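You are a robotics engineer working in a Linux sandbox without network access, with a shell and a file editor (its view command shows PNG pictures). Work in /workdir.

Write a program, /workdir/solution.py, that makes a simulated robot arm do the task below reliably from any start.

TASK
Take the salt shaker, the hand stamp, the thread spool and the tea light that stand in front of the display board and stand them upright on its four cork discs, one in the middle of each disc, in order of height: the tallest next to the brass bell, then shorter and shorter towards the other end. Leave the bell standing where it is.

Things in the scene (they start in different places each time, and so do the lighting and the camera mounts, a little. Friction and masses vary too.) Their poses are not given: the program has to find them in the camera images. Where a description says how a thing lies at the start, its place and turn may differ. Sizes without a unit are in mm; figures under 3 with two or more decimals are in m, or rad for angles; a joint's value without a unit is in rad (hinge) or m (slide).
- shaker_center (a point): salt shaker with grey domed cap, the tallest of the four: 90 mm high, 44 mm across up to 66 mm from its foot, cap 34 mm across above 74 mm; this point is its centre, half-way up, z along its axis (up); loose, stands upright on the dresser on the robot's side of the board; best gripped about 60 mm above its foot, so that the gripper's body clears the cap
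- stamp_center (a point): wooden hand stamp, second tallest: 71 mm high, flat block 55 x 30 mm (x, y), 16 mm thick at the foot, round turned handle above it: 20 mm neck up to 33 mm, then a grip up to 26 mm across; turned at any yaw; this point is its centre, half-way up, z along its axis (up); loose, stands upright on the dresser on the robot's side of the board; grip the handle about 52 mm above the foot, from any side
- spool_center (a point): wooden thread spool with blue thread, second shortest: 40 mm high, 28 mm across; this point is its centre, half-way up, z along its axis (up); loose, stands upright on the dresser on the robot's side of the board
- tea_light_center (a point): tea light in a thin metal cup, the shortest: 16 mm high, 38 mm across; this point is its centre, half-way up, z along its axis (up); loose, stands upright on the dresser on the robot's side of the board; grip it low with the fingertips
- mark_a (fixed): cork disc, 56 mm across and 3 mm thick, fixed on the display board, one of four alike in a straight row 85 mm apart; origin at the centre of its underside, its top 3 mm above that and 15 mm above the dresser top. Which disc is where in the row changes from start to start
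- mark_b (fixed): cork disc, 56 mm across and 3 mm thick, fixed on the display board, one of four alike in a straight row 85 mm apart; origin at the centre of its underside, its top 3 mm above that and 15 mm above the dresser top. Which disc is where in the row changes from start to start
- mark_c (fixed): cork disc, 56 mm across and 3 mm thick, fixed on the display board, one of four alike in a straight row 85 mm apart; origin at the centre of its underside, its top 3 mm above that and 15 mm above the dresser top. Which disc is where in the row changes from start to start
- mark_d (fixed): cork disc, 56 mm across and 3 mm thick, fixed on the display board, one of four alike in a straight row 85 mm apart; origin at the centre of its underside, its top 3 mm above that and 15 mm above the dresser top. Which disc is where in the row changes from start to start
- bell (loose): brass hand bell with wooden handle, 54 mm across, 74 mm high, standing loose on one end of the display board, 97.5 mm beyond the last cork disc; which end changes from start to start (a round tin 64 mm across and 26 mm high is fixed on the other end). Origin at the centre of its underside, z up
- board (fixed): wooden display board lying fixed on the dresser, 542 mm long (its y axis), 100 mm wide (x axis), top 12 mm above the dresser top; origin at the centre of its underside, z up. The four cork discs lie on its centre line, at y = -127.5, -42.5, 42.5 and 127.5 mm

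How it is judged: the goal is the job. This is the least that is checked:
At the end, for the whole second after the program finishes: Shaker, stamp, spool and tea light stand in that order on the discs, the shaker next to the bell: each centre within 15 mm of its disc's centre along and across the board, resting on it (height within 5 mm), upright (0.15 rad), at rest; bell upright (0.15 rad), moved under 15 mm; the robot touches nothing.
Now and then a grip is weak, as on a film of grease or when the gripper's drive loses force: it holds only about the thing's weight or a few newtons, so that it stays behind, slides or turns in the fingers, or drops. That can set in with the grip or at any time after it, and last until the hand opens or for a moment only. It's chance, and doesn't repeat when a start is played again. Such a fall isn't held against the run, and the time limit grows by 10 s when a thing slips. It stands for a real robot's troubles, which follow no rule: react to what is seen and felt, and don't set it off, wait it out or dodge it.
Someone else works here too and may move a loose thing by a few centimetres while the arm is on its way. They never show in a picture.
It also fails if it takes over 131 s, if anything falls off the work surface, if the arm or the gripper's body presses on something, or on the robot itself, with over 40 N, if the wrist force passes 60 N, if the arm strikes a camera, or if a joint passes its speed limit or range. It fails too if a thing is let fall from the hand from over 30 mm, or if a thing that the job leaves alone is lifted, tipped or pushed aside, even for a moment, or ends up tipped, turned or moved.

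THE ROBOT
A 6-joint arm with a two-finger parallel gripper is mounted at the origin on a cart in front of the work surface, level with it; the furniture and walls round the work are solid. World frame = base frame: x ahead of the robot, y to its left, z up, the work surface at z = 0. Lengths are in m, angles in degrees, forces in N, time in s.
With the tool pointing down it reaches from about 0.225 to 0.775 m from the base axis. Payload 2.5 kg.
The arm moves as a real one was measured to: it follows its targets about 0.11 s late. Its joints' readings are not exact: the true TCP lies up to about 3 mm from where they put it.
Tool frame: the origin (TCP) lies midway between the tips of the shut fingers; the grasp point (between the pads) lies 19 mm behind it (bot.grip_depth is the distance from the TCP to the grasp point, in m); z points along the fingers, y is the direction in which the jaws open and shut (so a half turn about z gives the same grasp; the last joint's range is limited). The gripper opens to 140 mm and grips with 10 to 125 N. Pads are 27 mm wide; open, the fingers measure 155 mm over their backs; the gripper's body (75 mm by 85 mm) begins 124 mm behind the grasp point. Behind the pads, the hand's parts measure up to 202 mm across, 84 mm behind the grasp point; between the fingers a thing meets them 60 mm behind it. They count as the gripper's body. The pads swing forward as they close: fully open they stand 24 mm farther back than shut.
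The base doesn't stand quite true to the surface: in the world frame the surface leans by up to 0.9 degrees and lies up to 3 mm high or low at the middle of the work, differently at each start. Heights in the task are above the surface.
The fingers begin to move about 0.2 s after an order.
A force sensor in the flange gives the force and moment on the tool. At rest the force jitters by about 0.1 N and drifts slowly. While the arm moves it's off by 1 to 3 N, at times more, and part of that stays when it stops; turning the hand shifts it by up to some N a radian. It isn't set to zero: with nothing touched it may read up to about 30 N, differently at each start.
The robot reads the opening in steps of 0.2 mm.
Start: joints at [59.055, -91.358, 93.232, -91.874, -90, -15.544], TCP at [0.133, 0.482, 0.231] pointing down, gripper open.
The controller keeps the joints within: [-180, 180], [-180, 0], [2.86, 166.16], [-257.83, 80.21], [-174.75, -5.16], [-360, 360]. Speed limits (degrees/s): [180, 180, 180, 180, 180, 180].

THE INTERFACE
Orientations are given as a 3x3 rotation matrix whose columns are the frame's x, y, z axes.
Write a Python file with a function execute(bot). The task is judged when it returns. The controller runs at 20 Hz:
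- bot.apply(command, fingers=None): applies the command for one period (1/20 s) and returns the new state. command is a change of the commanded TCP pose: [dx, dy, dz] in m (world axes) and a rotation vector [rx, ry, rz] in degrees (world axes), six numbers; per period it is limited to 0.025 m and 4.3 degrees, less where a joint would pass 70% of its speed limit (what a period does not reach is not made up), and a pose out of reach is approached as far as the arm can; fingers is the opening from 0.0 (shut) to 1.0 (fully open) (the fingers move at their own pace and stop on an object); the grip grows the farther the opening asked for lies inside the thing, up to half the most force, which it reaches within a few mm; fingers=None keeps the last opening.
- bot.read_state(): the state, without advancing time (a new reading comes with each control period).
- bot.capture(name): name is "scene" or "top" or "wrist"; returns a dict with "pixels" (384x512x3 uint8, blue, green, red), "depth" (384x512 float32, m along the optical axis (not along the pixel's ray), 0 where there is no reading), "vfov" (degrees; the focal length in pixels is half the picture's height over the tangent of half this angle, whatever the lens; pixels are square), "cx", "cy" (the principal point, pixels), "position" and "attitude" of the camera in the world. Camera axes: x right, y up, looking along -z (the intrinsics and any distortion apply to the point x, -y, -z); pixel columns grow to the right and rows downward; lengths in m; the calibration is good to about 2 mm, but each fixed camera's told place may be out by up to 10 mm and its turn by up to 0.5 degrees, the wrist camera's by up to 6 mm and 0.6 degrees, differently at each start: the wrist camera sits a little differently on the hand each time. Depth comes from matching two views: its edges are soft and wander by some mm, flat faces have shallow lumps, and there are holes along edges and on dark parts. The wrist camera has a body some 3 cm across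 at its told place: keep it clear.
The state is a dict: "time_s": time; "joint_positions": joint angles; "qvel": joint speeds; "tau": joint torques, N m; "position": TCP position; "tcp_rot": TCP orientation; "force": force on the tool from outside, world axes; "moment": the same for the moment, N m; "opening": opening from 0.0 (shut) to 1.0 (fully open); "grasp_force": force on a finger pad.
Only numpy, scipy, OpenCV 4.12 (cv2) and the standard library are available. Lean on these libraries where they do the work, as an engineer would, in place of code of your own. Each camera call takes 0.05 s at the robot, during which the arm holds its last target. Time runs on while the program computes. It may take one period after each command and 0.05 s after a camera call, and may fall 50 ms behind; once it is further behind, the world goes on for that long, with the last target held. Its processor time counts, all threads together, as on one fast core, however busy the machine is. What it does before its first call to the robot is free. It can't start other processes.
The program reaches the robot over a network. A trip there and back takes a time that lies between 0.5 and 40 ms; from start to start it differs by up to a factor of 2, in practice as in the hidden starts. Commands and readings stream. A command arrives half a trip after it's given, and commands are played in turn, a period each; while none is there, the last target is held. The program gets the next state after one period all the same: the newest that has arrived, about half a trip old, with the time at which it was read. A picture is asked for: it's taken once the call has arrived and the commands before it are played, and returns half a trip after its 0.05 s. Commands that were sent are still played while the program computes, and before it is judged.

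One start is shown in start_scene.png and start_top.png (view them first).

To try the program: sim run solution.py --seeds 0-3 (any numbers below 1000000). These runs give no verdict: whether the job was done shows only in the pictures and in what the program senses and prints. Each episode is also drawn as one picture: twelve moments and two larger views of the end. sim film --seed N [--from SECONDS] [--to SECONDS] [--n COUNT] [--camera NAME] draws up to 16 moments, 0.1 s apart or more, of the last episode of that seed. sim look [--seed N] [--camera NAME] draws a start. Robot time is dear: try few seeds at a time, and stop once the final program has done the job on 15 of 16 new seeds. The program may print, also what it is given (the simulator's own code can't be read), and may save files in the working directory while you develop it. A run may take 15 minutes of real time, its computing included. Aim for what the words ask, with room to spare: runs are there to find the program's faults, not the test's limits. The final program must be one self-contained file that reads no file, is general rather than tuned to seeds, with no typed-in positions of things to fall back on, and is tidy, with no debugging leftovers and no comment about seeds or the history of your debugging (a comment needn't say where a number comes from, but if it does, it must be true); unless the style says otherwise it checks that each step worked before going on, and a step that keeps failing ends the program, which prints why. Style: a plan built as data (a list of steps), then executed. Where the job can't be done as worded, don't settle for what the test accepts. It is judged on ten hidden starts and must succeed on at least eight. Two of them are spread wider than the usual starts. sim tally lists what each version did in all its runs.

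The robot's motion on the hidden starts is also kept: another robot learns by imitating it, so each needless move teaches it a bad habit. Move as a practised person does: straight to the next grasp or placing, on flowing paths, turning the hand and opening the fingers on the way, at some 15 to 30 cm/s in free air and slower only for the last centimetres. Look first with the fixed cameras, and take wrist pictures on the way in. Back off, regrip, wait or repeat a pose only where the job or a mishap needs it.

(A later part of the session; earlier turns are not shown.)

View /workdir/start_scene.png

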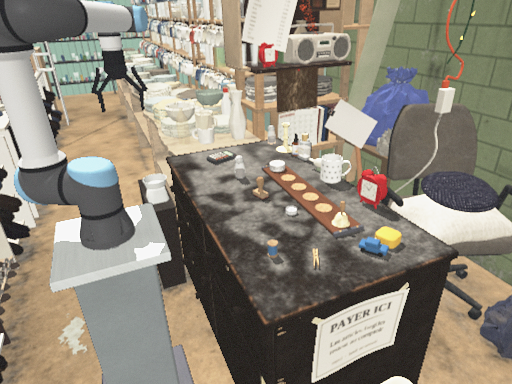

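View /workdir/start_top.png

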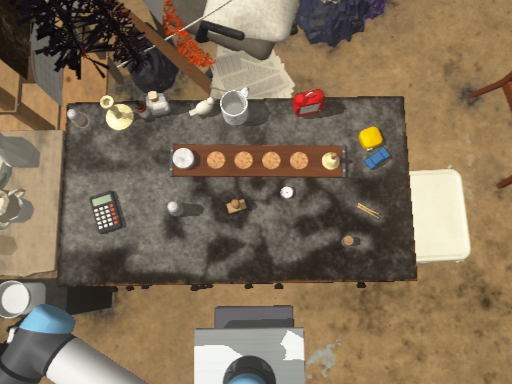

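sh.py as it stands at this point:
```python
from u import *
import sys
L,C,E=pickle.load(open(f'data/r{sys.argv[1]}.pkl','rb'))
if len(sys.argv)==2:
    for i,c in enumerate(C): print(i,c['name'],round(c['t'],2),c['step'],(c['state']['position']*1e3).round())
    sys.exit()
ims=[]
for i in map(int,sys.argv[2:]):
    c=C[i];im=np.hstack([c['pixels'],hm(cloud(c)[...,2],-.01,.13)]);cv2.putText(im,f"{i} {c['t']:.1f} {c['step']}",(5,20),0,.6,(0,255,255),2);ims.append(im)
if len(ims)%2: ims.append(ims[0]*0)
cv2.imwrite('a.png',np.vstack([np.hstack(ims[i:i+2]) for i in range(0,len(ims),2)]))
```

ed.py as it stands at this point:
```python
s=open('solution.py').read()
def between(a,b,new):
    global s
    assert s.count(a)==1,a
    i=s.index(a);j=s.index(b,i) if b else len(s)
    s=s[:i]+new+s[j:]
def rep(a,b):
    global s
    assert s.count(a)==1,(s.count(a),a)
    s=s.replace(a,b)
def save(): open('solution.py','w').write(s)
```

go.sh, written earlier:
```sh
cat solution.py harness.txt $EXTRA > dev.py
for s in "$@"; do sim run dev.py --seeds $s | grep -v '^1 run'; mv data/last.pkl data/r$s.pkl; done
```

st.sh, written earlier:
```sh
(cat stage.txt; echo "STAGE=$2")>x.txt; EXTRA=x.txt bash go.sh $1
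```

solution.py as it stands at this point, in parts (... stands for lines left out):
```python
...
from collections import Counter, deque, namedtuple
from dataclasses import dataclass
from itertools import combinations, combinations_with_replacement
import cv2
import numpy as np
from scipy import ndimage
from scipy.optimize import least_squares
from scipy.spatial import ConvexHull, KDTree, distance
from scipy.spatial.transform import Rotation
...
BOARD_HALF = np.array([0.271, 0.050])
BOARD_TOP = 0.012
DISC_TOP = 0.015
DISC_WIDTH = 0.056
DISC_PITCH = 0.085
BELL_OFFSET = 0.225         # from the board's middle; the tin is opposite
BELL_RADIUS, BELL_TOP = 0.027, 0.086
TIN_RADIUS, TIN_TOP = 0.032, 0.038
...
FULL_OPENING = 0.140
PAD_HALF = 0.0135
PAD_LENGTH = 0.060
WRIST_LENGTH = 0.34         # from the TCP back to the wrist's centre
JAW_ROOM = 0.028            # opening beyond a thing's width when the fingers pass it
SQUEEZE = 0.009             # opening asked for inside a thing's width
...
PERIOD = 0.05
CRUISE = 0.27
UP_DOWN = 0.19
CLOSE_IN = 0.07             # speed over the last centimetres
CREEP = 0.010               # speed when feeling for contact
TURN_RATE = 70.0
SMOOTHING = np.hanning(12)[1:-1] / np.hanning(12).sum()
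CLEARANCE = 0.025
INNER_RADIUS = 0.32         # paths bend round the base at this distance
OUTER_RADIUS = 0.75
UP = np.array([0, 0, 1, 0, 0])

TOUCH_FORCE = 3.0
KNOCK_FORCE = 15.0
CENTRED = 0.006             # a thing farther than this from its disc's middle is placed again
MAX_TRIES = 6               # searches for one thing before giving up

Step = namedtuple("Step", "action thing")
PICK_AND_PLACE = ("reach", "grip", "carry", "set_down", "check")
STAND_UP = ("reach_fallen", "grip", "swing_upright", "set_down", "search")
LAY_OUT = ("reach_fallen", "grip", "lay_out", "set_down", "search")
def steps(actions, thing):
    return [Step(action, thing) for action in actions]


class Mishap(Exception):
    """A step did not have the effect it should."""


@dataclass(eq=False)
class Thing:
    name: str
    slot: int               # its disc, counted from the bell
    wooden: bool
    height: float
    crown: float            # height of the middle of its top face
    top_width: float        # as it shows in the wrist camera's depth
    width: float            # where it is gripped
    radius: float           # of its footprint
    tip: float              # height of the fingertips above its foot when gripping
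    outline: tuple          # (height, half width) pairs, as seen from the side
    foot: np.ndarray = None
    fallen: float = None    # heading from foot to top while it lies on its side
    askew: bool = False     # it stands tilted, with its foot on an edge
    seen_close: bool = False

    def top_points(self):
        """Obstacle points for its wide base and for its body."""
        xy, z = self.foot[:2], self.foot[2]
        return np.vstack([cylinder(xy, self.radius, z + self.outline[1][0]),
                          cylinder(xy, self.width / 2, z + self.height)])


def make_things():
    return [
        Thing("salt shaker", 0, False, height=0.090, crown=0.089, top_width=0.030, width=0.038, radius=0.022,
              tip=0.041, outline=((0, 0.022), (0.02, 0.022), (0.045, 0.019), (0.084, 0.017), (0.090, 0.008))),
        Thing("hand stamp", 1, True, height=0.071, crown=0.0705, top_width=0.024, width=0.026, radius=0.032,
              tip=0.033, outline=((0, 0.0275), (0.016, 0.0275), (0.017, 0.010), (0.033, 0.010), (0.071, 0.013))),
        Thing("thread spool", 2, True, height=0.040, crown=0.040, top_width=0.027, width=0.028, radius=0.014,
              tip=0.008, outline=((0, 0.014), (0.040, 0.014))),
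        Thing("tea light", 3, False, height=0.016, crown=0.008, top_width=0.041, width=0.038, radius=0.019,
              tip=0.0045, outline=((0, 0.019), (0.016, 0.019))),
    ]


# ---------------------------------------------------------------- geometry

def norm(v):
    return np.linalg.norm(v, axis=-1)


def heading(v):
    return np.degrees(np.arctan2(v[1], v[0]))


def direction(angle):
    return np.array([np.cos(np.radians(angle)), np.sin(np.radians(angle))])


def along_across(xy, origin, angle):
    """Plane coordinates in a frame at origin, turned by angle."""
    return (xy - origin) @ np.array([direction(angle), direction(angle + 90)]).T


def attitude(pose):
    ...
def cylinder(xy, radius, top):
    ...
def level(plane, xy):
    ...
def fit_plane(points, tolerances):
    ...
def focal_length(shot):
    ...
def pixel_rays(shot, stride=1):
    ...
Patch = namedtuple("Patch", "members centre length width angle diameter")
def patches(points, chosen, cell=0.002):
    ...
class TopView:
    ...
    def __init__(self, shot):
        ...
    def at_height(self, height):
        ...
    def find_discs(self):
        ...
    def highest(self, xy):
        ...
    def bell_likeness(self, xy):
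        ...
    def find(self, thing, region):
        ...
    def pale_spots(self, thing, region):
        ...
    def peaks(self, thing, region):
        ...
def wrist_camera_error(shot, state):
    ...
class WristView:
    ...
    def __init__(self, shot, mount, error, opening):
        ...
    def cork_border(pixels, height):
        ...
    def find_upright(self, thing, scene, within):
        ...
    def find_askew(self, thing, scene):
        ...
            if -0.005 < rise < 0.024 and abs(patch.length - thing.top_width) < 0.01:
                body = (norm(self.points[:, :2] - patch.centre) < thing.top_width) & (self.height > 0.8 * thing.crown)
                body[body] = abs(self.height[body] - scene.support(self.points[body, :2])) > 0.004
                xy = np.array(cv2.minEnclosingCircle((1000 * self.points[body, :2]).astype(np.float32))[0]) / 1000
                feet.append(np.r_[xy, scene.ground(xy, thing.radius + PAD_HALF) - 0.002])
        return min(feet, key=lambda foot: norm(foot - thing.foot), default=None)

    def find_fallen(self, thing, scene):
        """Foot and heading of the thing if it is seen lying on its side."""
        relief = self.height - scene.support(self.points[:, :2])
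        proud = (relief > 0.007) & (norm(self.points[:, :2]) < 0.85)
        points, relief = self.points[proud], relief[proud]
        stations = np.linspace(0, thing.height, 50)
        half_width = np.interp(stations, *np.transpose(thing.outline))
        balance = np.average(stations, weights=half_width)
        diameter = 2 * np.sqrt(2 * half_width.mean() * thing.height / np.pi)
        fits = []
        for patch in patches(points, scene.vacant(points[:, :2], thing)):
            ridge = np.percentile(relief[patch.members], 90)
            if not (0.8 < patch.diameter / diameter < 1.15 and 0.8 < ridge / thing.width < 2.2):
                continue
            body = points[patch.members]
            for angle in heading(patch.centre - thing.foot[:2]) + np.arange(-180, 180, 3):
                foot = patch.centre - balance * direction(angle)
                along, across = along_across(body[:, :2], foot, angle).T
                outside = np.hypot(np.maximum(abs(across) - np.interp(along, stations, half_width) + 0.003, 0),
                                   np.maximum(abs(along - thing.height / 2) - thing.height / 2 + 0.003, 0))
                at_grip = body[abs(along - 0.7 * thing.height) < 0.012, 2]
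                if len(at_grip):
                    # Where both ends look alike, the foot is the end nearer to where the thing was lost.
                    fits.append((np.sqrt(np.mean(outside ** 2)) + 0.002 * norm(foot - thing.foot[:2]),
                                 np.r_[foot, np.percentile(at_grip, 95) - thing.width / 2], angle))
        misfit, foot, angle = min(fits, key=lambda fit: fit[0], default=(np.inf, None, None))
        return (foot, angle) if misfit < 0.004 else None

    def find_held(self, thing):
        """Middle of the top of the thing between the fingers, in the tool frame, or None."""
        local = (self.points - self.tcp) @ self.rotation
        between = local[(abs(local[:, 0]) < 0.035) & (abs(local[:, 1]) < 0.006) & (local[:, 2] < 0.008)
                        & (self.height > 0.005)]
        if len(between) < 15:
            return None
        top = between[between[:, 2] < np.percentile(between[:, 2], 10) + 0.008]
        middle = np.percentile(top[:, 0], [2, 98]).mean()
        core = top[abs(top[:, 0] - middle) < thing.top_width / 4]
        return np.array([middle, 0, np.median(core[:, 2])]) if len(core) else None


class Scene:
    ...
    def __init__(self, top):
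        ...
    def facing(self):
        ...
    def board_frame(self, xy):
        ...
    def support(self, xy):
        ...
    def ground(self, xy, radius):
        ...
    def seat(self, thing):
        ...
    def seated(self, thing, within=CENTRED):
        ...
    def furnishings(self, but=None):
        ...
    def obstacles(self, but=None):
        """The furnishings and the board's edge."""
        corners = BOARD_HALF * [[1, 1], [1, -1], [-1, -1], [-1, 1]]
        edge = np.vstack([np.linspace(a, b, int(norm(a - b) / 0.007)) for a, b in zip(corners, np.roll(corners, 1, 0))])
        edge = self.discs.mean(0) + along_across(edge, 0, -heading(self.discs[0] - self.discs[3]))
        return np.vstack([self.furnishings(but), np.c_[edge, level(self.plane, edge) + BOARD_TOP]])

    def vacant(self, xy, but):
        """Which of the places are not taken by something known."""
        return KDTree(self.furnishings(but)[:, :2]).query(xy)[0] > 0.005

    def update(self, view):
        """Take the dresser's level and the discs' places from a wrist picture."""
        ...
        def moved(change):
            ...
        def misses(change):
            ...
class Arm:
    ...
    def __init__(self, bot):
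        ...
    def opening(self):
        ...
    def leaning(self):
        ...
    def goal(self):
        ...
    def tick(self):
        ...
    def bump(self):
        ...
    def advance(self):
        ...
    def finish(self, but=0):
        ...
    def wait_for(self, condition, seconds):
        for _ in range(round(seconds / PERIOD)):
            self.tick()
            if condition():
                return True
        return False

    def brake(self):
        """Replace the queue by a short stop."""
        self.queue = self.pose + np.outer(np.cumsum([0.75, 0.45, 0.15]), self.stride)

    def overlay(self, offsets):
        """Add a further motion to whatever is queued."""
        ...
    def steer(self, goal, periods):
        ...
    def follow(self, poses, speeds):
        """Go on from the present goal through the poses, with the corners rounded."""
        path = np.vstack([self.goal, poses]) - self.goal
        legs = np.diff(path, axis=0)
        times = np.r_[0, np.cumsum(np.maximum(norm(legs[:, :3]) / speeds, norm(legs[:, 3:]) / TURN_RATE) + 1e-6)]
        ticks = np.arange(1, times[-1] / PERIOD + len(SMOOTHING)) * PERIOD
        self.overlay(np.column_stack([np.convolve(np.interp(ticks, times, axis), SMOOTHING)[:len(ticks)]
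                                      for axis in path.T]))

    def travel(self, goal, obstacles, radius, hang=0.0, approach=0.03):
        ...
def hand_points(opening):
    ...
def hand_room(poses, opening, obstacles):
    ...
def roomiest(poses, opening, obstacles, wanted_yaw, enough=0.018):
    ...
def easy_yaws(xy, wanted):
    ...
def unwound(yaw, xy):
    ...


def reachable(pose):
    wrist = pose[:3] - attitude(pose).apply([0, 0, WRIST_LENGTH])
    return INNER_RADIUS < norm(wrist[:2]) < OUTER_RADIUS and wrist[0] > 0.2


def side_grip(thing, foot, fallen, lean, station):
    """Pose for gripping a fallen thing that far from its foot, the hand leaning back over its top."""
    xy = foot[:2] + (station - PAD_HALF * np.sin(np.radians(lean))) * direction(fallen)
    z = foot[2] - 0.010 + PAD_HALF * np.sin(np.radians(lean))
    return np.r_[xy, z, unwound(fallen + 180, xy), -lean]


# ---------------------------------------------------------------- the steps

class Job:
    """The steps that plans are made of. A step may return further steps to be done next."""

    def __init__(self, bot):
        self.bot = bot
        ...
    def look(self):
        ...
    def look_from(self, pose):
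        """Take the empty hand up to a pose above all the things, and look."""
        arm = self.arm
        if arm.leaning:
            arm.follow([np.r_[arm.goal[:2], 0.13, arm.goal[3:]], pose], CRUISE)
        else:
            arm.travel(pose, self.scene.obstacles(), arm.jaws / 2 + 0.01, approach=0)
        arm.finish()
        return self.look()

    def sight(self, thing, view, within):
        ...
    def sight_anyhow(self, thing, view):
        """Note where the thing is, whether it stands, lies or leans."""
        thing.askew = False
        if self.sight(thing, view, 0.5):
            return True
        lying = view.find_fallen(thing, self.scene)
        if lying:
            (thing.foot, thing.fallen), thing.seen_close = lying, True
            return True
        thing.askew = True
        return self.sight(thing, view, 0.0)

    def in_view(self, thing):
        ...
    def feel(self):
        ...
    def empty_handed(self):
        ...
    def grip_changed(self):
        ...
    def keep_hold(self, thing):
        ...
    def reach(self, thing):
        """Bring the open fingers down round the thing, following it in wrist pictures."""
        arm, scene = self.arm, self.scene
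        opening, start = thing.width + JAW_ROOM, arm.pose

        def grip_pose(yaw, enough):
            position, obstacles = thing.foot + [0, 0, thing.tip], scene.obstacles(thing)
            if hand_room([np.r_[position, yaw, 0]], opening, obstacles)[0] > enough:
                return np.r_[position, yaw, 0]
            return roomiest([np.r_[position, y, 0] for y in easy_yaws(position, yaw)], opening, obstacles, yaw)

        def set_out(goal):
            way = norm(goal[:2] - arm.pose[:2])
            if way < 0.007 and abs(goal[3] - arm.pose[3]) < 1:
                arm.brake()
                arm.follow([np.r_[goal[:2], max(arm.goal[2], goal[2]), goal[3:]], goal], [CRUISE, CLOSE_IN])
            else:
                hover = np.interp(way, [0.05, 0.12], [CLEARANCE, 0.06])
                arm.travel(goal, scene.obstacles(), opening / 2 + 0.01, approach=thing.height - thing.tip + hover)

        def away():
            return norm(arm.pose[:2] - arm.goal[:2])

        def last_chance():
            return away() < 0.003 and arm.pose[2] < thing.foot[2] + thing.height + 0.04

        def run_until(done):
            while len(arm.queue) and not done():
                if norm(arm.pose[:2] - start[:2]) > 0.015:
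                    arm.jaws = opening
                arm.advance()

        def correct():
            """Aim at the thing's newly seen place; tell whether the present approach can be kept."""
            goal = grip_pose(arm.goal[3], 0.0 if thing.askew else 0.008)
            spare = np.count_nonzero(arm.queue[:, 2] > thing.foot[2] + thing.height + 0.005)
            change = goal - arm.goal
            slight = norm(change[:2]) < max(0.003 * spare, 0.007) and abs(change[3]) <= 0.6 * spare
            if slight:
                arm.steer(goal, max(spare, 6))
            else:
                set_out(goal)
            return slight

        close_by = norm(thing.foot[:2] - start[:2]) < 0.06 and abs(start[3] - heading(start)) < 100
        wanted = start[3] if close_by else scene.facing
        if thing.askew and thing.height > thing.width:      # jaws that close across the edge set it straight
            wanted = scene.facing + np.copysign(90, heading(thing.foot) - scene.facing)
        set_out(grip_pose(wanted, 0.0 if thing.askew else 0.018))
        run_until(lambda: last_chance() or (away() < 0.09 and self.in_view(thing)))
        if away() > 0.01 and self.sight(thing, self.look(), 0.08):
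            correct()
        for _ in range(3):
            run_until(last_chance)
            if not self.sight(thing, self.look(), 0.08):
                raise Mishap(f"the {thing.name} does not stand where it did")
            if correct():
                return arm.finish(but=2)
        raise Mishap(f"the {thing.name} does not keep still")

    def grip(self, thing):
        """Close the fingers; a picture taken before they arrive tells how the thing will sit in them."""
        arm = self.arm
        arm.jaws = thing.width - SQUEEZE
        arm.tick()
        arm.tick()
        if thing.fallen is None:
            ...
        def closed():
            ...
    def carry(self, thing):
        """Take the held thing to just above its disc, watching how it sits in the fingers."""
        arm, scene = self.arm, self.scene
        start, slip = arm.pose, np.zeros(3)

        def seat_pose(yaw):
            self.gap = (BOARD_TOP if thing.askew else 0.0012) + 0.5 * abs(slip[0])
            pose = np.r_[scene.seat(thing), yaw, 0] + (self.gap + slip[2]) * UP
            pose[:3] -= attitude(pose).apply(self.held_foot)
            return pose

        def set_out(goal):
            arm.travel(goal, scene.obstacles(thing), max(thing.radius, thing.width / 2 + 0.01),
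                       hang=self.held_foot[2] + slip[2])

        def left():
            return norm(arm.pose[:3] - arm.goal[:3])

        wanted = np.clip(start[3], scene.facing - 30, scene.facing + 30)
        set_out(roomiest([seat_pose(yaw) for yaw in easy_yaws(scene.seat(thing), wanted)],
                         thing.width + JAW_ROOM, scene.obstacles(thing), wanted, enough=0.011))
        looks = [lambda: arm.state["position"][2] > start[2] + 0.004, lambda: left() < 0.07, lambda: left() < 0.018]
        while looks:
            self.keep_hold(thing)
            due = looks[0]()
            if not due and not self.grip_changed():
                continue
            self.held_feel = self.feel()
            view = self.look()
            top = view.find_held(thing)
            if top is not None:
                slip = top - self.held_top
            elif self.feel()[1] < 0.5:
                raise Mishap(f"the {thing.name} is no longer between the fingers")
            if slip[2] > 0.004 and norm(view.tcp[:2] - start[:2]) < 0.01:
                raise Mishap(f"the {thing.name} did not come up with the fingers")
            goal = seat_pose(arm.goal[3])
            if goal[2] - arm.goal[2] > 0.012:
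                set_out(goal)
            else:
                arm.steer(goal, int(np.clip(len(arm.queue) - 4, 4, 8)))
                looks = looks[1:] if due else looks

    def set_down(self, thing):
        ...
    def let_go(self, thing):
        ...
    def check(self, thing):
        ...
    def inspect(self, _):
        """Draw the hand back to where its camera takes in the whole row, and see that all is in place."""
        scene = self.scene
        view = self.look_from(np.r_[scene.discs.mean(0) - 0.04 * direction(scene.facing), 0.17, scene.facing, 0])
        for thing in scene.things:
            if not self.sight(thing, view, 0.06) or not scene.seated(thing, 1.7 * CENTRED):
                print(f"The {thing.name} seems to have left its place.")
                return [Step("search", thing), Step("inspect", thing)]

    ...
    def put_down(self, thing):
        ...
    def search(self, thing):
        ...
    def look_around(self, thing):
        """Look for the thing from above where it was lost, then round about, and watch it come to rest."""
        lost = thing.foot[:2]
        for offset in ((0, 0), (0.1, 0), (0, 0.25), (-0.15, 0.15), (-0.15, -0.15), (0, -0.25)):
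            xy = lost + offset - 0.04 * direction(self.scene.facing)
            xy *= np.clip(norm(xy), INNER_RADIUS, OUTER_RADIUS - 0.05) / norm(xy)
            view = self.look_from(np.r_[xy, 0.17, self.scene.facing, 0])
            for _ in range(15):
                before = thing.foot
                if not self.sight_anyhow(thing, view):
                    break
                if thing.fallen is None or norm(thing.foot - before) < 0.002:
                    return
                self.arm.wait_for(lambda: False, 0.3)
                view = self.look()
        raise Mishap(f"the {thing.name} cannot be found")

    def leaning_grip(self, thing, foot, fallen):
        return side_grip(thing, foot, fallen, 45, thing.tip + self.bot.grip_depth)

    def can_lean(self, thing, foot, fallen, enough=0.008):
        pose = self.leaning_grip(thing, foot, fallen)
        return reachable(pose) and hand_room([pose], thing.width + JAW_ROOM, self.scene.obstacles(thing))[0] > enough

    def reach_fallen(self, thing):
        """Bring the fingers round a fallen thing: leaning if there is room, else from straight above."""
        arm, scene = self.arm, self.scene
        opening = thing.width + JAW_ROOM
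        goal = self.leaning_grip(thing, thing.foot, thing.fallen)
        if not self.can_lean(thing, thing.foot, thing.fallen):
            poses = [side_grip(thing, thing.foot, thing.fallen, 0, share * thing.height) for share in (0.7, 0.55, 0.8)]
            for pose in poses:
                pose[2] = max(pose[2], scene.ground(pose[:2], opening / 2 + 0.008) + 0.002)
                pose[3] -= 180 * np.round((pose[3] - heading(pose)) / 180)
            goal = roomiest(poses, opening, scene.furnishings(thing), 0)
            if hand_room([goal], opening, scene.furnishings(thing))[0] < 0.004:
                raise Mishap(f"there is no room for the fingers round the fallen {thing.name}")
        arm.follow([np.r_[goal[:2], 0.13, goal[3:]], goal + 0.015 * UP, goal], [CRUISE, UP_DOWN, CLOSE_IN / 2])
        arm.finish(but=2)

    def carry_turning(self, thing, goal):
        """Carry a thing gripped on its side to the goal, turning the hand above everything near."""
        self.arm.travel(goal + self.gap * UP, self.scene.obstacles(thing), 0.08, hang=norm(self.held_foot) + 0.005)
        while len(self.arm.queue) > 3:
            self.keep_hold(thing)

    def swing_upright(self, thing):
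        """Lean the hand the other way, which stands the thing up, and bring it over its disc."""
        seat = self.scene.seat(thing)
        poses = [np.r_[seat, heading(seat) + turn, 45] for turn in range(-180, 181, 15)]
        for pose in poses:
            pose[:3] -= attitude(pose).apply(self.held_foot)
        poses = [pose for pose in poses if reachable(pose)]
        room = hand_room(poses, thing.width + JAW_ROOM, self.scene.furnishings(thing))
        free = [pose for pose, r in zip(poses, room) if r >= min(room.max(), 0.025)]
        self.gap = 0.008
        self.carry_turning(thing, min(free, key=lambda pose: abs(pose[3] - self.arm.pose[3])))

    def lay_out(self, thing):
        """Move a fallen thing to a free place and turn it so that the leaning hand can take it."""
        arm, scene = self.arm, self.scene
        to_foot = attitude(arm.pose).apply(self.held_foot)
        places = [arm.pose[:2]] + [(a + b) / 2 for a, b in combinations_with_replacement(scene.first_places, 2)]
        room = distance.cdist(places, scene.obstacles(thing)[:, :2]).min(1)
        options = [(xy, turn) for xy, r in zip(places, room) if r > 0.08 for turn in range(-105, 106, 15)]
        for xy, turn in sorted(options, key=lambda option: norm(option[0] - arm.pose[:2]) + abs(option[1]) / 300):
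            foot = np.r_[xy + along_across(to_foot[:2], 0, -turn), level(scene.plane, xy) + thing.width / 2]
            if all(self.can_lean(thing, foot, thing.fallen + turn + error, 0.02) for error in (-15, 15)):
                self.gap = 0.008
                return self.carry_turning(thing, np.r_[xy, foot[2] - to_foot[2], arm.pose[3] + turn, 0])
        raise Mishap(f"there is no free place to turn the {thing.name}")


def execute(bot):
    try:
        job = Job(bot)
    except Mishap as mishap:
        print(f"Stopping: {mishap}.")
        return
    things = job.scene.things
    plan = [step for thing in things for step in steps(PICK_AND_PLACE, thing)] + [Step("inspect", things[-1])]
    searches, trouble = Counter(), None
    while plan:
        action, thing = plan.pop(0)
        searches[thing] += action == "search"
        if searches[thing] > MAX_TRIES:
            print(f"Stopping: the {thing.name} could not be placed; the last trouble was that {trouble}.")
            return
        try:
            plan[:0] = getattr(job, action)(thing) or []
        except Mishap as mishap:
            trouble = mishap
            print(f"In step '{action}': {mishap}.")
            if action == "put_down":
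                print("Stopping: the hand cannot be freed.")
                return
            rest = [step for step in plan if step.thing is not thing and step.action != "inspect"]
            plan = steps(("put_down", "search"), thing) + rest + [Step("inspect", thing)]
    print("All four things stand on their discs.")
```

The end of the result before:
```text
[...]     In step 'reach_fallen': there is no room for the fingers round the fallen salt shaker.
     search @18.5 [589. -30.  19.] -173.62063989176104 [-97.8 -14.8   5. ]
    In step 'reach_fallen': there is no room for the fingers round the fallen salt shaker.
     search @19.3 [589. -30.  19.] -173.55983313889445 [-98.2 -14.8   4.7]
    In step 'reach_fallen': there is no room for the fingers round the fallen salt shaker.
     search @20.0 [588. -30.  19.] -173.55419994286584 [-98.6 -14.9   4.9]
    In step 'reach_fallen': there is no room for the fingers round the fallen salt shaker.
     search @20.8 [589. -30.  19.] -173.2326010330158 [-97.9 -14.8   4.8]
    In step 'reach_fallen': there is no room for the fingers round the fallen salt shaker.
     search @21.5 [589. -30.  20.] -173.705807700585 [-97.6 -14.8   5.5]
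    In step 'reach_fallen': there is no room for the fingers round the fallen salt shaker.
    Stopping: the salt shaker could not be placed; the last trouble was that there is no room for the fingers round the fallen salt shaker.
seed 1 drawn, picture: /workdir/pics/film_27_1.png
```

```bash
cd /workdir; ls -la data/r5.pkl; sim film --seed 5 --from 35.5 --to 62 --n 16 --camera wrist | tee o.txt; cp $(grep -o '/workdir.*png' o.txt) b.png; python3 sh.py 1 -1 -2
```

View /workdir/b.png

View /workdir/a.png

```text
-rw-r--r-- 1 agent agent 67108864 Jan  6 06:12 data/r5.pkl
picture: /workdir/pics/part_2_5.png
```

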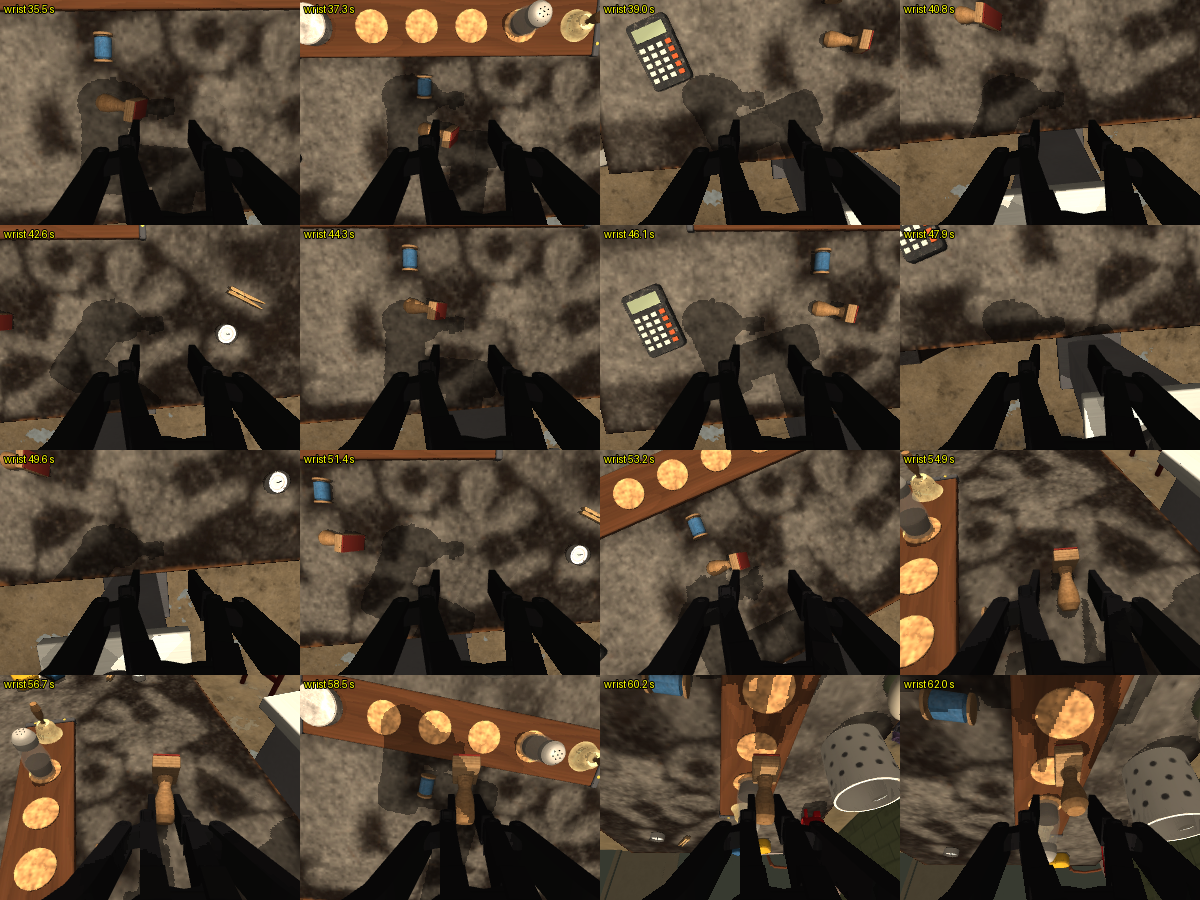

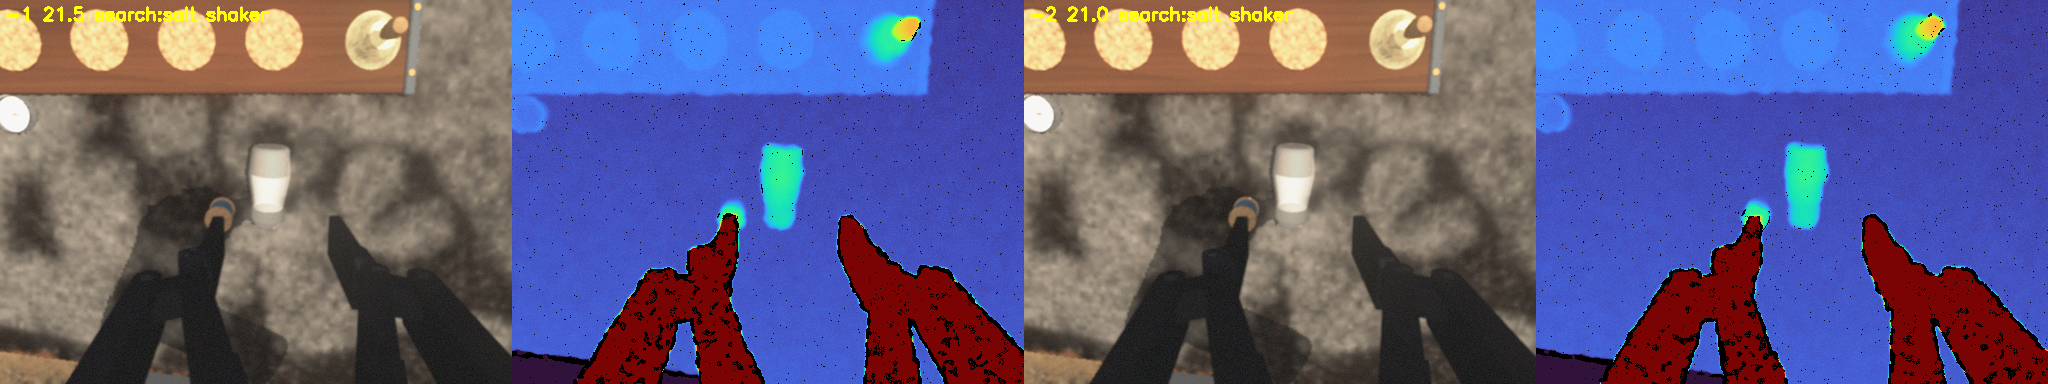

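```bash
cd /workdir; python3 - <<'E'
from ed import *
rep("    outline: tuple          # (height, half width) pairs, as seen from the side\n","    shoulder: float         # height up to which it is wider than where it is gripped\n    outline: tuple          # (height, least radius, greatest radius) in mm, from the foot up\n")
rep("    askew: bool = False ","    dip: float = 0.0        # how far its top then points below the level\n    askew: bool = False ")
between("    def top_points","# ---------------------------------------------------------------- geometry",'''    def top_points(self):
        """Obstacle points on top of it."""
        xy, z = self.foot[:2], self.foot[2]
        if self.fallen is not None:
            return np.vstack([cylinder(xy + share * self.height * direction(self.fallen), self.radius, z + self.radius)
                              for share in (0.15, 0.5, 0.85)])
        return np.vstack([cylinder(xy, self.radius, z + self.shoulder), cylinder(xy, self.width / 2, z + self.height)])

    def surface_misses(self, lying, points):
        """How far the points are from its surface if it lies as [foot x, y, z, heading, dip]."""
        level_part, down = direction(lying[4])
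        axis = np.r_[level_part * direction(lying[3]), -down]
        along = (points - lying[:3]) @ axis
        out = norm(points - lying[:3] - np.outer(along, axis))
        stations, least, greatest = np.transpose(self.outline) / 1000
        beside = out - np.clip(out, np.interp(along, stations, least), np.interp(along, stations, greatest))
        return np.maximum(beside, abs(along - self.height / 2) - self.height / 2)


def make_things():
    return [
        Thing("salt shaker", slot=0, wooden=False, height=0.090, crown=0.089, top_width=0.030, width=0.038,
              radius=0.022, tip=0.041, shoulder=0.045,
              outline=((0, 19, 20), (33, 21, 22), (70, 15, 16), (82, 16, 17), (90, 8, 10))),
        Thing("hand stamp", slot=1, wooden=True, height=0.071, crown=0.0705, top_width=0.024, width=0.026,
              radius=0.032, tip=0.033, shoulder=0.016,
              outline=((0, 15, 31), (16, 15, 31), (19, 8, 10), (33, 8, 10), (60, 13, 13), (71, 7, 9))),
        Thing("thread spool", slot=2, wooden=True, height=0.040, crown=0.040, top_width=0.027, width=0.028,
              radius=0.014, tip=0.008, shoulder=0.0, outline=((0, 13, 14), (40, 13, 14))),
        Thing("tea light", slot=3, wooden=False, height=0.016, crown=0.008, top_width=0.041, width=0.038,
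              radius=0.019, tip=0.0045, shoulder=0.0, outline=((0, 19, 19), (16, 19, 19))),
    ]


''')
between("    def find_fallen(","    def find_held(",'''    def find_fallen(self, thing, scene):
        """How the thing lies, as [foot x, y, z, heading, dip], if it is seen on its side."""
        relief = self.height - scene.support(self.points[:, :2])
        proud = (relief > 0.007) & (norm(self.points[:, :2]) < 0.85)
        points, relief = self.points[proud], relief[proud]
        size = max(thing.height, thing.width)
        fits = []
        for patch in patches(points, scene.vacant(points[:, :2], thing)):
            ridge = np.percentile(relief[patch.members], 90)
            if not (0.8 < patch.length / size < 1.3 and 0.8 < ridge / thing.width < 2.3):
                continue
            upper = patch.members[relief[patch.members] > 0.45 * thing.width]
            body = points[upper[::max(len(upper) // 150, 1)]]
            for angle in patch.angle + np.arange(0, 360, 60):
                foot = patch.centre - thing.height / 2 * direction(angle)
                guess = np.r_[foot, np.median(body[:, 2]) - 0.4 * thing.width, angle, 0]
                fit = least_squares(thing.surface_misses, guess, args=(body,), loss="soft_l1", f_scale=0.002,
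                                    x_scale=[0.01, 0.01, 0.01, 15, 15], max_nfev=15)
                # Where both ends look alike, the foot is the end nearer to where the thing was last.
                fits.append((np.mean(abs(fit.fun)) + 0.003 * norm(fit.x[:2] - thing.foot[:2]), fit.x))
        misfit, lying = min(fits, key=lambda fit: fit[0], default=(np.inf, None))
        return lying if misfit < 0.0025 and abs(lying[4]) < 30 else None

''')
rep('''        if lying:
            (thing.foot, thing.fallen), thing.seen_close = lying, True''','''        if lying is not None:
            thing.foot, thing.fallen, thing.dip, thing.seen_close = lying[:3], lying[3], lying[4], True''')
between("def side_grip(","# ---------------------------------------------------------------- the steps",'''def side_grip(scene, foot, fallen, dip, station, lean):
    """Pose for gripping a fallen thing that far from its foot, the hand leaning back over its top."""
    level_part, down = station * direction(dip)
    under = foot[:2] + level_part * direction(fallen)
    lowest = max(foot[2] - down - 0.010, scene.ground(under, 0.04) + 0.004)     # of the pads' corners
    corner = PAD_HALF * np.sin(np.radians(lean))
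    return np.r_[under - corner * direction(fallen), lowest + corner, unwound(fallen + 180, under), -lean]


''')
between("    def leaning_grip(","    def carry_turning(",'''    def leaning_grip(self, thing, foot, fallen):
        return side_grip(self.scene, foot, fallen, thing.dip, thing.tip + self.bot.grip_depth, LEAN)

    def can_lean(self, thing, foot, fallen, enough=0.008):
        pose = self.leaning_grip(thing, foot, fallen)
        room = hand_room([pose], thing.width + JAW_ROOM, self.scene.obstacles(thing))[0]
        return reachable(pose) and room > enough and pose[2] < foot[2] + 0.006

    def reach_fallen(self, thing):
        """Bring the fingers round a fallen thing: leaning if there is room, else from straight above."""
        arm, scene = self.arm, self.scene
        if self.can_lean(thing, thing.foot, thing.fallen):
            arm.jaws = thing.width + JAW_ROOM
            goal = self.leaning_grip(thing, thing.foot, thing.fallen)
        else:
            arm.jaws = thing.width + 0.7 * JAW_ROOM
            poses = [side_grip(scene, thing.foot, thing.fallen, thing.dip, share * thing.height, 0)
                     for share in (0.65, 0.5, 0.8, 0.4)]
            room = hand_room(poses, arm.jaws, scene.furnishings(thing))
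            if room.max() < 0.004:
                raise Mishap(f"there is no room for the fingers round the fallen {thing.name}")
            goal = poses[np.argmax(3 * np.minimum(room, 0.01) - np.maximum(np.array(poses)[:, 2], thing.foot[2] - 0.006))]
            goal[3] -= 180 * np.round((goal[3] - heading(goal)) / 180)
        arm.follow([np.r_[goal[:2], SAFE_HEIGHT, goal[3:]], goal + 0.015 * UP, goal], [CRUISE, UP_DOWN, CLOSE_IN / 2])
        arm.finish(but=2)

''')
rep("np.r_[arm.goal[:2], 0.13, arm.goal[3:]]","np.r_[arm.goal[:2], max(arm.goal[2], SAFE_HEIGHT), arm.goal[3:]]")
rep("np.r_[xy, 0.17, self","np.r_[xy, LOOK_HEIGHT, self")
rep("        view = self.look_from(np.r_[scene.discs.mean(0) - 0.04 * direction(scene.facing), 0.17, scene.facing, 0])","        xy = scene.discs.mean(0) - 0.04 * direction(scene.facing)\n        view = self.look_from(np.r_[xy, LOOK_HEIGHT, scene.facing, 0])")
rep("UP = np.array","SAFE_HEIGHT = 0.13          # of the fingertips, above every one of the things\nLOOK_HEIGHT = 0.17\nLEAN = 45.0                 # of the hand, either way, to stand a fallen thing up\nUP = np.array")
rep("heading(seat) + turn, 45]","heading(seat) + turn, LEAN + np.clip(thing.dip, -15, 15)]")
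rep("        self.gap = 0.008\n        self.carry_turning(thing, min","        self.carry_turning(thing, min")
rep("                self.gap = 0.008\n","")
rep("        self.arm.travel(goal + self.gap","        self.gap = 0.010\n        self.arm.travel(goal + self.gap")
rep("level(scene.plane, xy) + thing.width / 2]","level(scene.plane, xy) + foot_height]")
rep("        places = [arm.pose[:2]]","        foot_height = thing.width / 2 + 0.8 * thing.height * max(direction(thing.dip)[1], 0)\n        places = [arm.pose[:2]]")
rep("((0, 0), (0.1, 0), (0, 0.25), (-0.15, 0.15), (-0.15, -0.15), (0, -0.25))","((0, 0), (0.12, 0), (0, 0.25), (-0.12, 0), (0, -0.25))")
rep("lost + offset - 0.04 *","lost + offset - 0.07 *")
rep('''        times = np.r_[0, np.cumsum(np.maximum(norm(legs[:, :3]) / speeds, norm(legs[:, 3:]) / TURN_RATE) + 1e-6)]
''','''        seconds = np.maximum(norm(legs[:, :3]) / speeds, abs(legs[:, 3]) / TURN_RATE) + abs(legs[:, 4]) / TURN_RATE
        times = np.r_[0, np.cumsum(seconds + 1e-6)]
''')
rep('''    def brake(self):''','''    def true_up(self):
        """Finish moving, then make up for any motion that the controller's joint speed limit cut off."""
        self.finish()
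        self.wait_for(lambda: abs(self.state["qvel"]).max() < 0.5, 0.4)
        turn = attitude(self.pose) * Rotation.from_matrix(self.state["tcp_rot"]).inv()
        self.state = self.bot.apply(np.r_[self.pose[:3] - self.state["position"], turn.as_rotvec(degrees=True)])

    def brake(self):''')
rep("arm.goal[3:]], pose], CRUISE)\n","arm.goal[3:]], pose], CRUISE)\n            arm.true_up()\n")
rep('''        close_by = norm(''','''        if not scene.vacant(cylinder(scene.discs[thing.slot], thing.radius, 0)[:, :2], thing).all():
            raise Mishap(f"something lies on the {thing.name}'s disc")
        close_by = norm(''')
between("            rest = [step for","    print(\"All four",'''            rest = [step for step in plan if step.thing is not thing and step.action != "inspect"]
            retry = [Step("search", thing)]
            # A thing that cannot be got at waits until the others are out of its way.
            stuck = searches[thing] and action in ("search", "reach", "reach_fallen")
            plan = [Step("put_down", thing), *(rest + retry if stuck else retry + rest), Step("inspect", thing)]
''')
save()
h=open('harness.txt').read()
h=h.replace("(_LOG,_CAP,_EV),open","(_LOG,_CAP if len(_CAP)<46 else [c for c in _CAP if c['step'][:4] in ('','sear')][:45],_EV),open")
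h=h.replace("thing.fallen,np","thing.fallen and (round(thing.fallen),round(thing.dip)),'askew'*thing.askew,np")
open('harness.txt','w').write(h)
E
bash st.sh 5 "[(1,'lay',80,.2)]"; bash st.sh 1 "[(3,'edge',0,.0515),(0,'edge',0,.053)]"
```

```text
seed 5: ran (50.81 s, 0.21 s of it while the program computed)
  peaks (forces smoothed over 0.04 s; joint_speed as a share of its limit): {'wrist_N': 8.42, 'joint_speed': 0.56}
  printed:
    staged hand stamp 11.6
    salt shaker @13.4 [537.  91.   2.] load [ 0.3 -0.  41.3] 33.7mm 61N gap 1.3 60N crept 1.5 off [-0.3 -0.6 -0. ]
    In step 'reach': the hand stamp does not stand where it did.
    hand stamp @17.7 [474.  48.   1.] search @19.2 [486.  77.  31.] (77, 15)  [-188.3   42.6   14.8]
    load [38.3  0.  19.1] 20.1mm 59N gap 10.0 59N crept 10.8 search @32.8 [671.  34.  16.] None  [-4.   0.4 -0. ]
    thread spool @35.2 [359. 269.   4.] load [0.2 0.  8.2] 25.1mm 61N gap 1.3 61N crept 1.4 off [-0.2  0.5  0. ]
    In step 'carry': the tea light did not come up with the fingers.
    tea light @41.7 [ 424. -328.   -4.] load [ 0.1 -0.   4.6] 32.9mm 61N gap 1.8 2N search @43.0 [ 425. -328.   -4.] None  [-260.8 -531.2  -20.7]
    tea light @43.6 [ 425. -327.   -4.] load [0.3 0.  4.6] 32.9mm 61N gap 1.5 61N crept 1.9 off [ 0.  -0.5 -0. ]
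    final [-0.5  0.8] [-2.7  1.3] [-0.7  0.2] [-0.6  1.2]
    All four things stand on their discs.
seed 5 drawn, picture: /workdir/pics/film_28_5.png
seed 1: ran (54.18 s, 0.28 s of it while the program computed)
  peaks (forces smoothed over 0.04 s; joint_speed as a share of its limit): {'wrist_N': 31.98, 'joint_speed': 0.48}
  printed:
    staged tea light 7.7
    staged salt shaker 14.4
    In step 'reach': the salt shaker does not stand where it did.
    salt shaker @15.2 [634. -24.  -0.] search @16.7 [584. -31.  23.] (187, 3)  [-102.7  -16.3    8.4]
    load [ 36.    0.  -11.7] 37.8mm 62N gap 10.0 67N crept 9.4 search @23.4 [ 540. -105.   23.] (219, 3)  [-147.1  -90.1    9.2]
    load [37.7  0.  33.3] 31.2mm 59N gap 10.0 58N crept 9.4 search @33.9 [689. -14.  14.] None  [ 1.8  1.5 -0. ]
    hand stamp @36.6 [363. 291.   3.] load [-0.2 -0.  33.2] 21.9mm 61N gap 1.2 61N crept 1.2 off [ 0.4  2.  -0. ]
    thread spool @42.1 [506.  11.   1.] load [-0.4  0.   8.2] 25.1mm 61N gap 1.6 61N crept 1.9 off [ 0.8  1.1 -0. ]
    In step 'reach': the hand came down on something.
    tea light @47.5 [574. 238.   0.] search @47.7 [575. 237.   0.] None  [-73.3  -0.5 -14.4]
    In step 'reach': the hand came down on something.
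    tea light @48.4 [575. 237.   0.] search @48.5 [575. 238.   0.] None  [-73.7   0.3 -14.4]
    In step 'reach': the hand came down on something.
    tea light @49.2 [575. 237.   0.] search @49.4 [575. 237.   0.] None  [-73.3  -0.2 -14.4]
    In step 'reach': the hand came down on something.
    tea light @50.1 [575. 237.   0.] search @50.2 [575. 237.   0.] None  [-73.3  -0.2 -14.4]
    In step 'reach': the hand came down on something.
    tea light @51.0 [575. 237.   0.] search @51.1 [575. 237.   0.] None  [-73.4  -0.2 -14.4]
    In step 'reach': the hand came down on something.
    tea light @51.8 [575. 237.   0.] search @52.0 [575. 237.   0.] None  [-73.1  -0.3 -14.4]
    In step 'reach': the hand came down on something.
    Stopping: the tea light could not be placed; the last trouble was that the hand came down on something.
seed 1 drawn, picture: /workdir/pics/film_29_1.png
```

```bash
cd /workdir; python3 - <<'E'
import pickle,numpy as np
L,C,E=pickle.load(open('data/r1.pkl','rb'));x=L[-20];print('yaw',np.degrees(np.arctan2(x['tcp_rot'][1,0],x['tcp_rot'][0,0])),'zmin',min(l['position'][2] for l in L[-100:]))
from ed import *
between('''        """The furnishings and the board's edge."""''',"    def vacant",'''        """The furnishings and the board."""
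        board = np.mgrid[-1:1:70j, -1:1:13j].reshape(2, -1).T * BOARD_HALF
        board = self.discs.mean(0) + along_across(board, 0, -heading(self.discs[0] - self.discs[3]))
        return np.vstack([self.furnishings(but), np.c_[board, level(self.plane, board) + BOARD_TOP]])

''')
rep("JAW_ROOM, scene.obstacles(thing), wanted, enough","JAW_ROOM, scene.furnishings(thing), wanted, enough")
rep('''                return arm.finish(but=2)
        raise Mishap(f"the {thing.name} does not keep still")
''','''                break
        else:
            raise Mishap(f"the {thing.name} does not keep still")
        try:
            arm.finish(but=2)
        except Mishap:
            thing.tip += 0.002      # after a knock, do not go down so far again
            raise
''')
save()
E
cat > drop.txt <<'E'

_ap=_Proxy.apply;_st={}
def _ap2(s,c,f=None):
    n=_EV[-1][1] if _EV else ''
    for key,x in DROP.items():
        if n=='carry:'+key and key not in _st and _LOG[-1]['position'][0]>x: _st[key]=3
        if _st.get(key,0)>0: _st[key]-=1;f=f+.1
    return _ap(s,c,f)
_Proxy.apply=_ap2
E
cat > dr.sh <<'E'
(cat drop.txt; echo "DROP=$2")>x.txt; EXTRA=x.txt bash go.sh $1
E
bash st.sh 1 "[(3,'edge',0,.0505),(1,'edge',0,.052)]"; bash dr.sh 3 "{'salt shaker':.52,'hand stamp':.47,'thread spool':.5,'tea light':.535}"
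```

```text
yaw -72.94418256989933 zmin 0.0075341194557762454
seed 1: ran (42.91 s, 0.11 s of it while the program computed)
  peaks (forces smoothed over 0.04 s; joint_speed as a share of its limit): {'wrist_N': 13.98, 'joint_speed': 0.39}
  printed:
    staged tea light 7.7
    staged hand stamp 14.4
    salt shaker @16.3 [ 524. -143.    1.] load [ 0.9  0.  41.1] 33.7mm 60N gap 1.4 60N crept 1.5 off [ 0.3 -1.3 -0. ]
    In step 'reach': the hand stamp does not stand where it did.
    hand stamp @20.1 [625.  61.  -1.] search @21.3 [603.  57.  13.] None askew [-70.6 -11.6  -1. ]
    hand stamp @23.6 [602.  58.  10.] load [ 2.6 -0.  33.2] 24.7mm 60N gap 12.1 60N crept 2.7 off [ 3.5 11.7 -0. ]
    In step 'check': the hand stamp does not stand in the middle of its disc.
     search @26.7 [680.  81.  14.] None  [ 4.  11.4 -0. ]
    hand stamp @28.6 [682.  92.  14.] load [ 0.1 -0.  33.1] 22.4mm 61N gap 1.5 61N crept 1.3 off [-0.6 -0.4  0. ]
    thread spool @32.8 [507.  11.   1.] load [-0.6 -0.   8.2] 25.1mm 61N gap 1.2 61N crept 1.5 off [ 0.5  0.4 -0. ]
    tea light @37.6 [572. 236.   0.] load [-0.   0.   4.5] 32.4mm 61N gap 4.5 61N crept 4.9 off [-0.1 -0.1  0. ]
    final [-1.5 -0.8] [1.  0.5] [-0.5 -0.3] [0.6 0.9]
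    All four things stand on their discs.
seed 1 drawn, picture: /workdir/pics/film_30_1.png
seed 3: ran (97.88 s, 1.13 s of it while the program computed)
  peaks (forces smoothed over 0.04 s; joint_speed as a share of its limit): {'wrist_N': 13.02, 'joint_speed': 0.48}; upsets: ['shaker was moved 25 mm at 2.5 s']
  printed:
    In step 'carry': the salt shaker slipped from the fingers.
    salt shaker @4.2 [ 503. -150.   -2.] load [ 0.9  0.  41.2] 33.4mm 61N gap 1.7 0N search @7.7 [489. 131.  24.] (348, 4)  [-140.3   39.     6.8]
    load [-58.4  -0.   -6.6] 34.2mm 60N gap 10.0 61N crept 9.4 search @15.7 [431. -80.  21.] (354, 3)  [-199.2 -172.5    4.3]
    load [38.2 -0.  32.7] 32.9mm 60N gap 10.0 59N crept 15.3 search @30.7 [628.  93.  17.] None  [-1.4  0.5 -0. ]
    In step 'carry': the hand stamp is no longer between the fingers.
    hand stamp @32.7 [368. 227.  -2.] load [ 1.2  0.  33.3] 21.9mm 61N gap 1.3 0N search @36.5 [473.  96.  13.] (194, 0)  [-160.    87.8   -3.2]
    load [46.1  0.  -9.8] 20.9mm 60N gap 10.0 61N crept 8.0 search @44.1 [526. -52.  13.] (226, 0)  [-106.7  -57.1   -3. ]
    load [30.4 -0.  29.3] 20.4mm 61N gap 10.0 61N crept 7.4 search @55.7 [628.   6.  16.] None  [-4.1 -1.4 -0.1]
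    In step 'carry': the thread spool is no longer between the fingers.
    thread spool @57.2 [479.   7.  -1.] load [1.1 0.  8.3] 25.1mm 61N gap 1.4 0N search @62.5 [565. -80.  11.] (529, 0)  [-69.9  -2.2  -4.2]
    load [26.  0. -8.] 24.2mm 61N gap 10.0 61N crept 11.9 search @70.5 [484. -73.  11.] (304, 1)  [-152.7    4.1   -4.5]
    load [11.3 -0.  13.1] 23.7mm 62N gap 10.0 62N crept 13.3 search @84.9 [636. -77.  16.] None  [0.9 0.6 0. ]
    In step 'carry': the tea light is no longer between the fingers.
    tea light @87.0 [430. 181.  -1.] load [0.8 0.  4.7] 33.0mm 61N gap 1.3 0N search @90.6 [563. -65.  -0.] None  [-74.3  97.5 -15.1]
    tea light @92.0 [562. -65.  -0.] load [0.6 0.  4.6] 33.0mm 61N gap 4.5 61N crept 4.8 off [0.8 0.1 0. ]
    final [-0.2 -2.2] [-3.7 -2. ] [1.8 0.8] [1.3 0.1]
    All four things stand on their discs.
seed 3 drawn, picture: /workdir/pics/film_31_3.png
```

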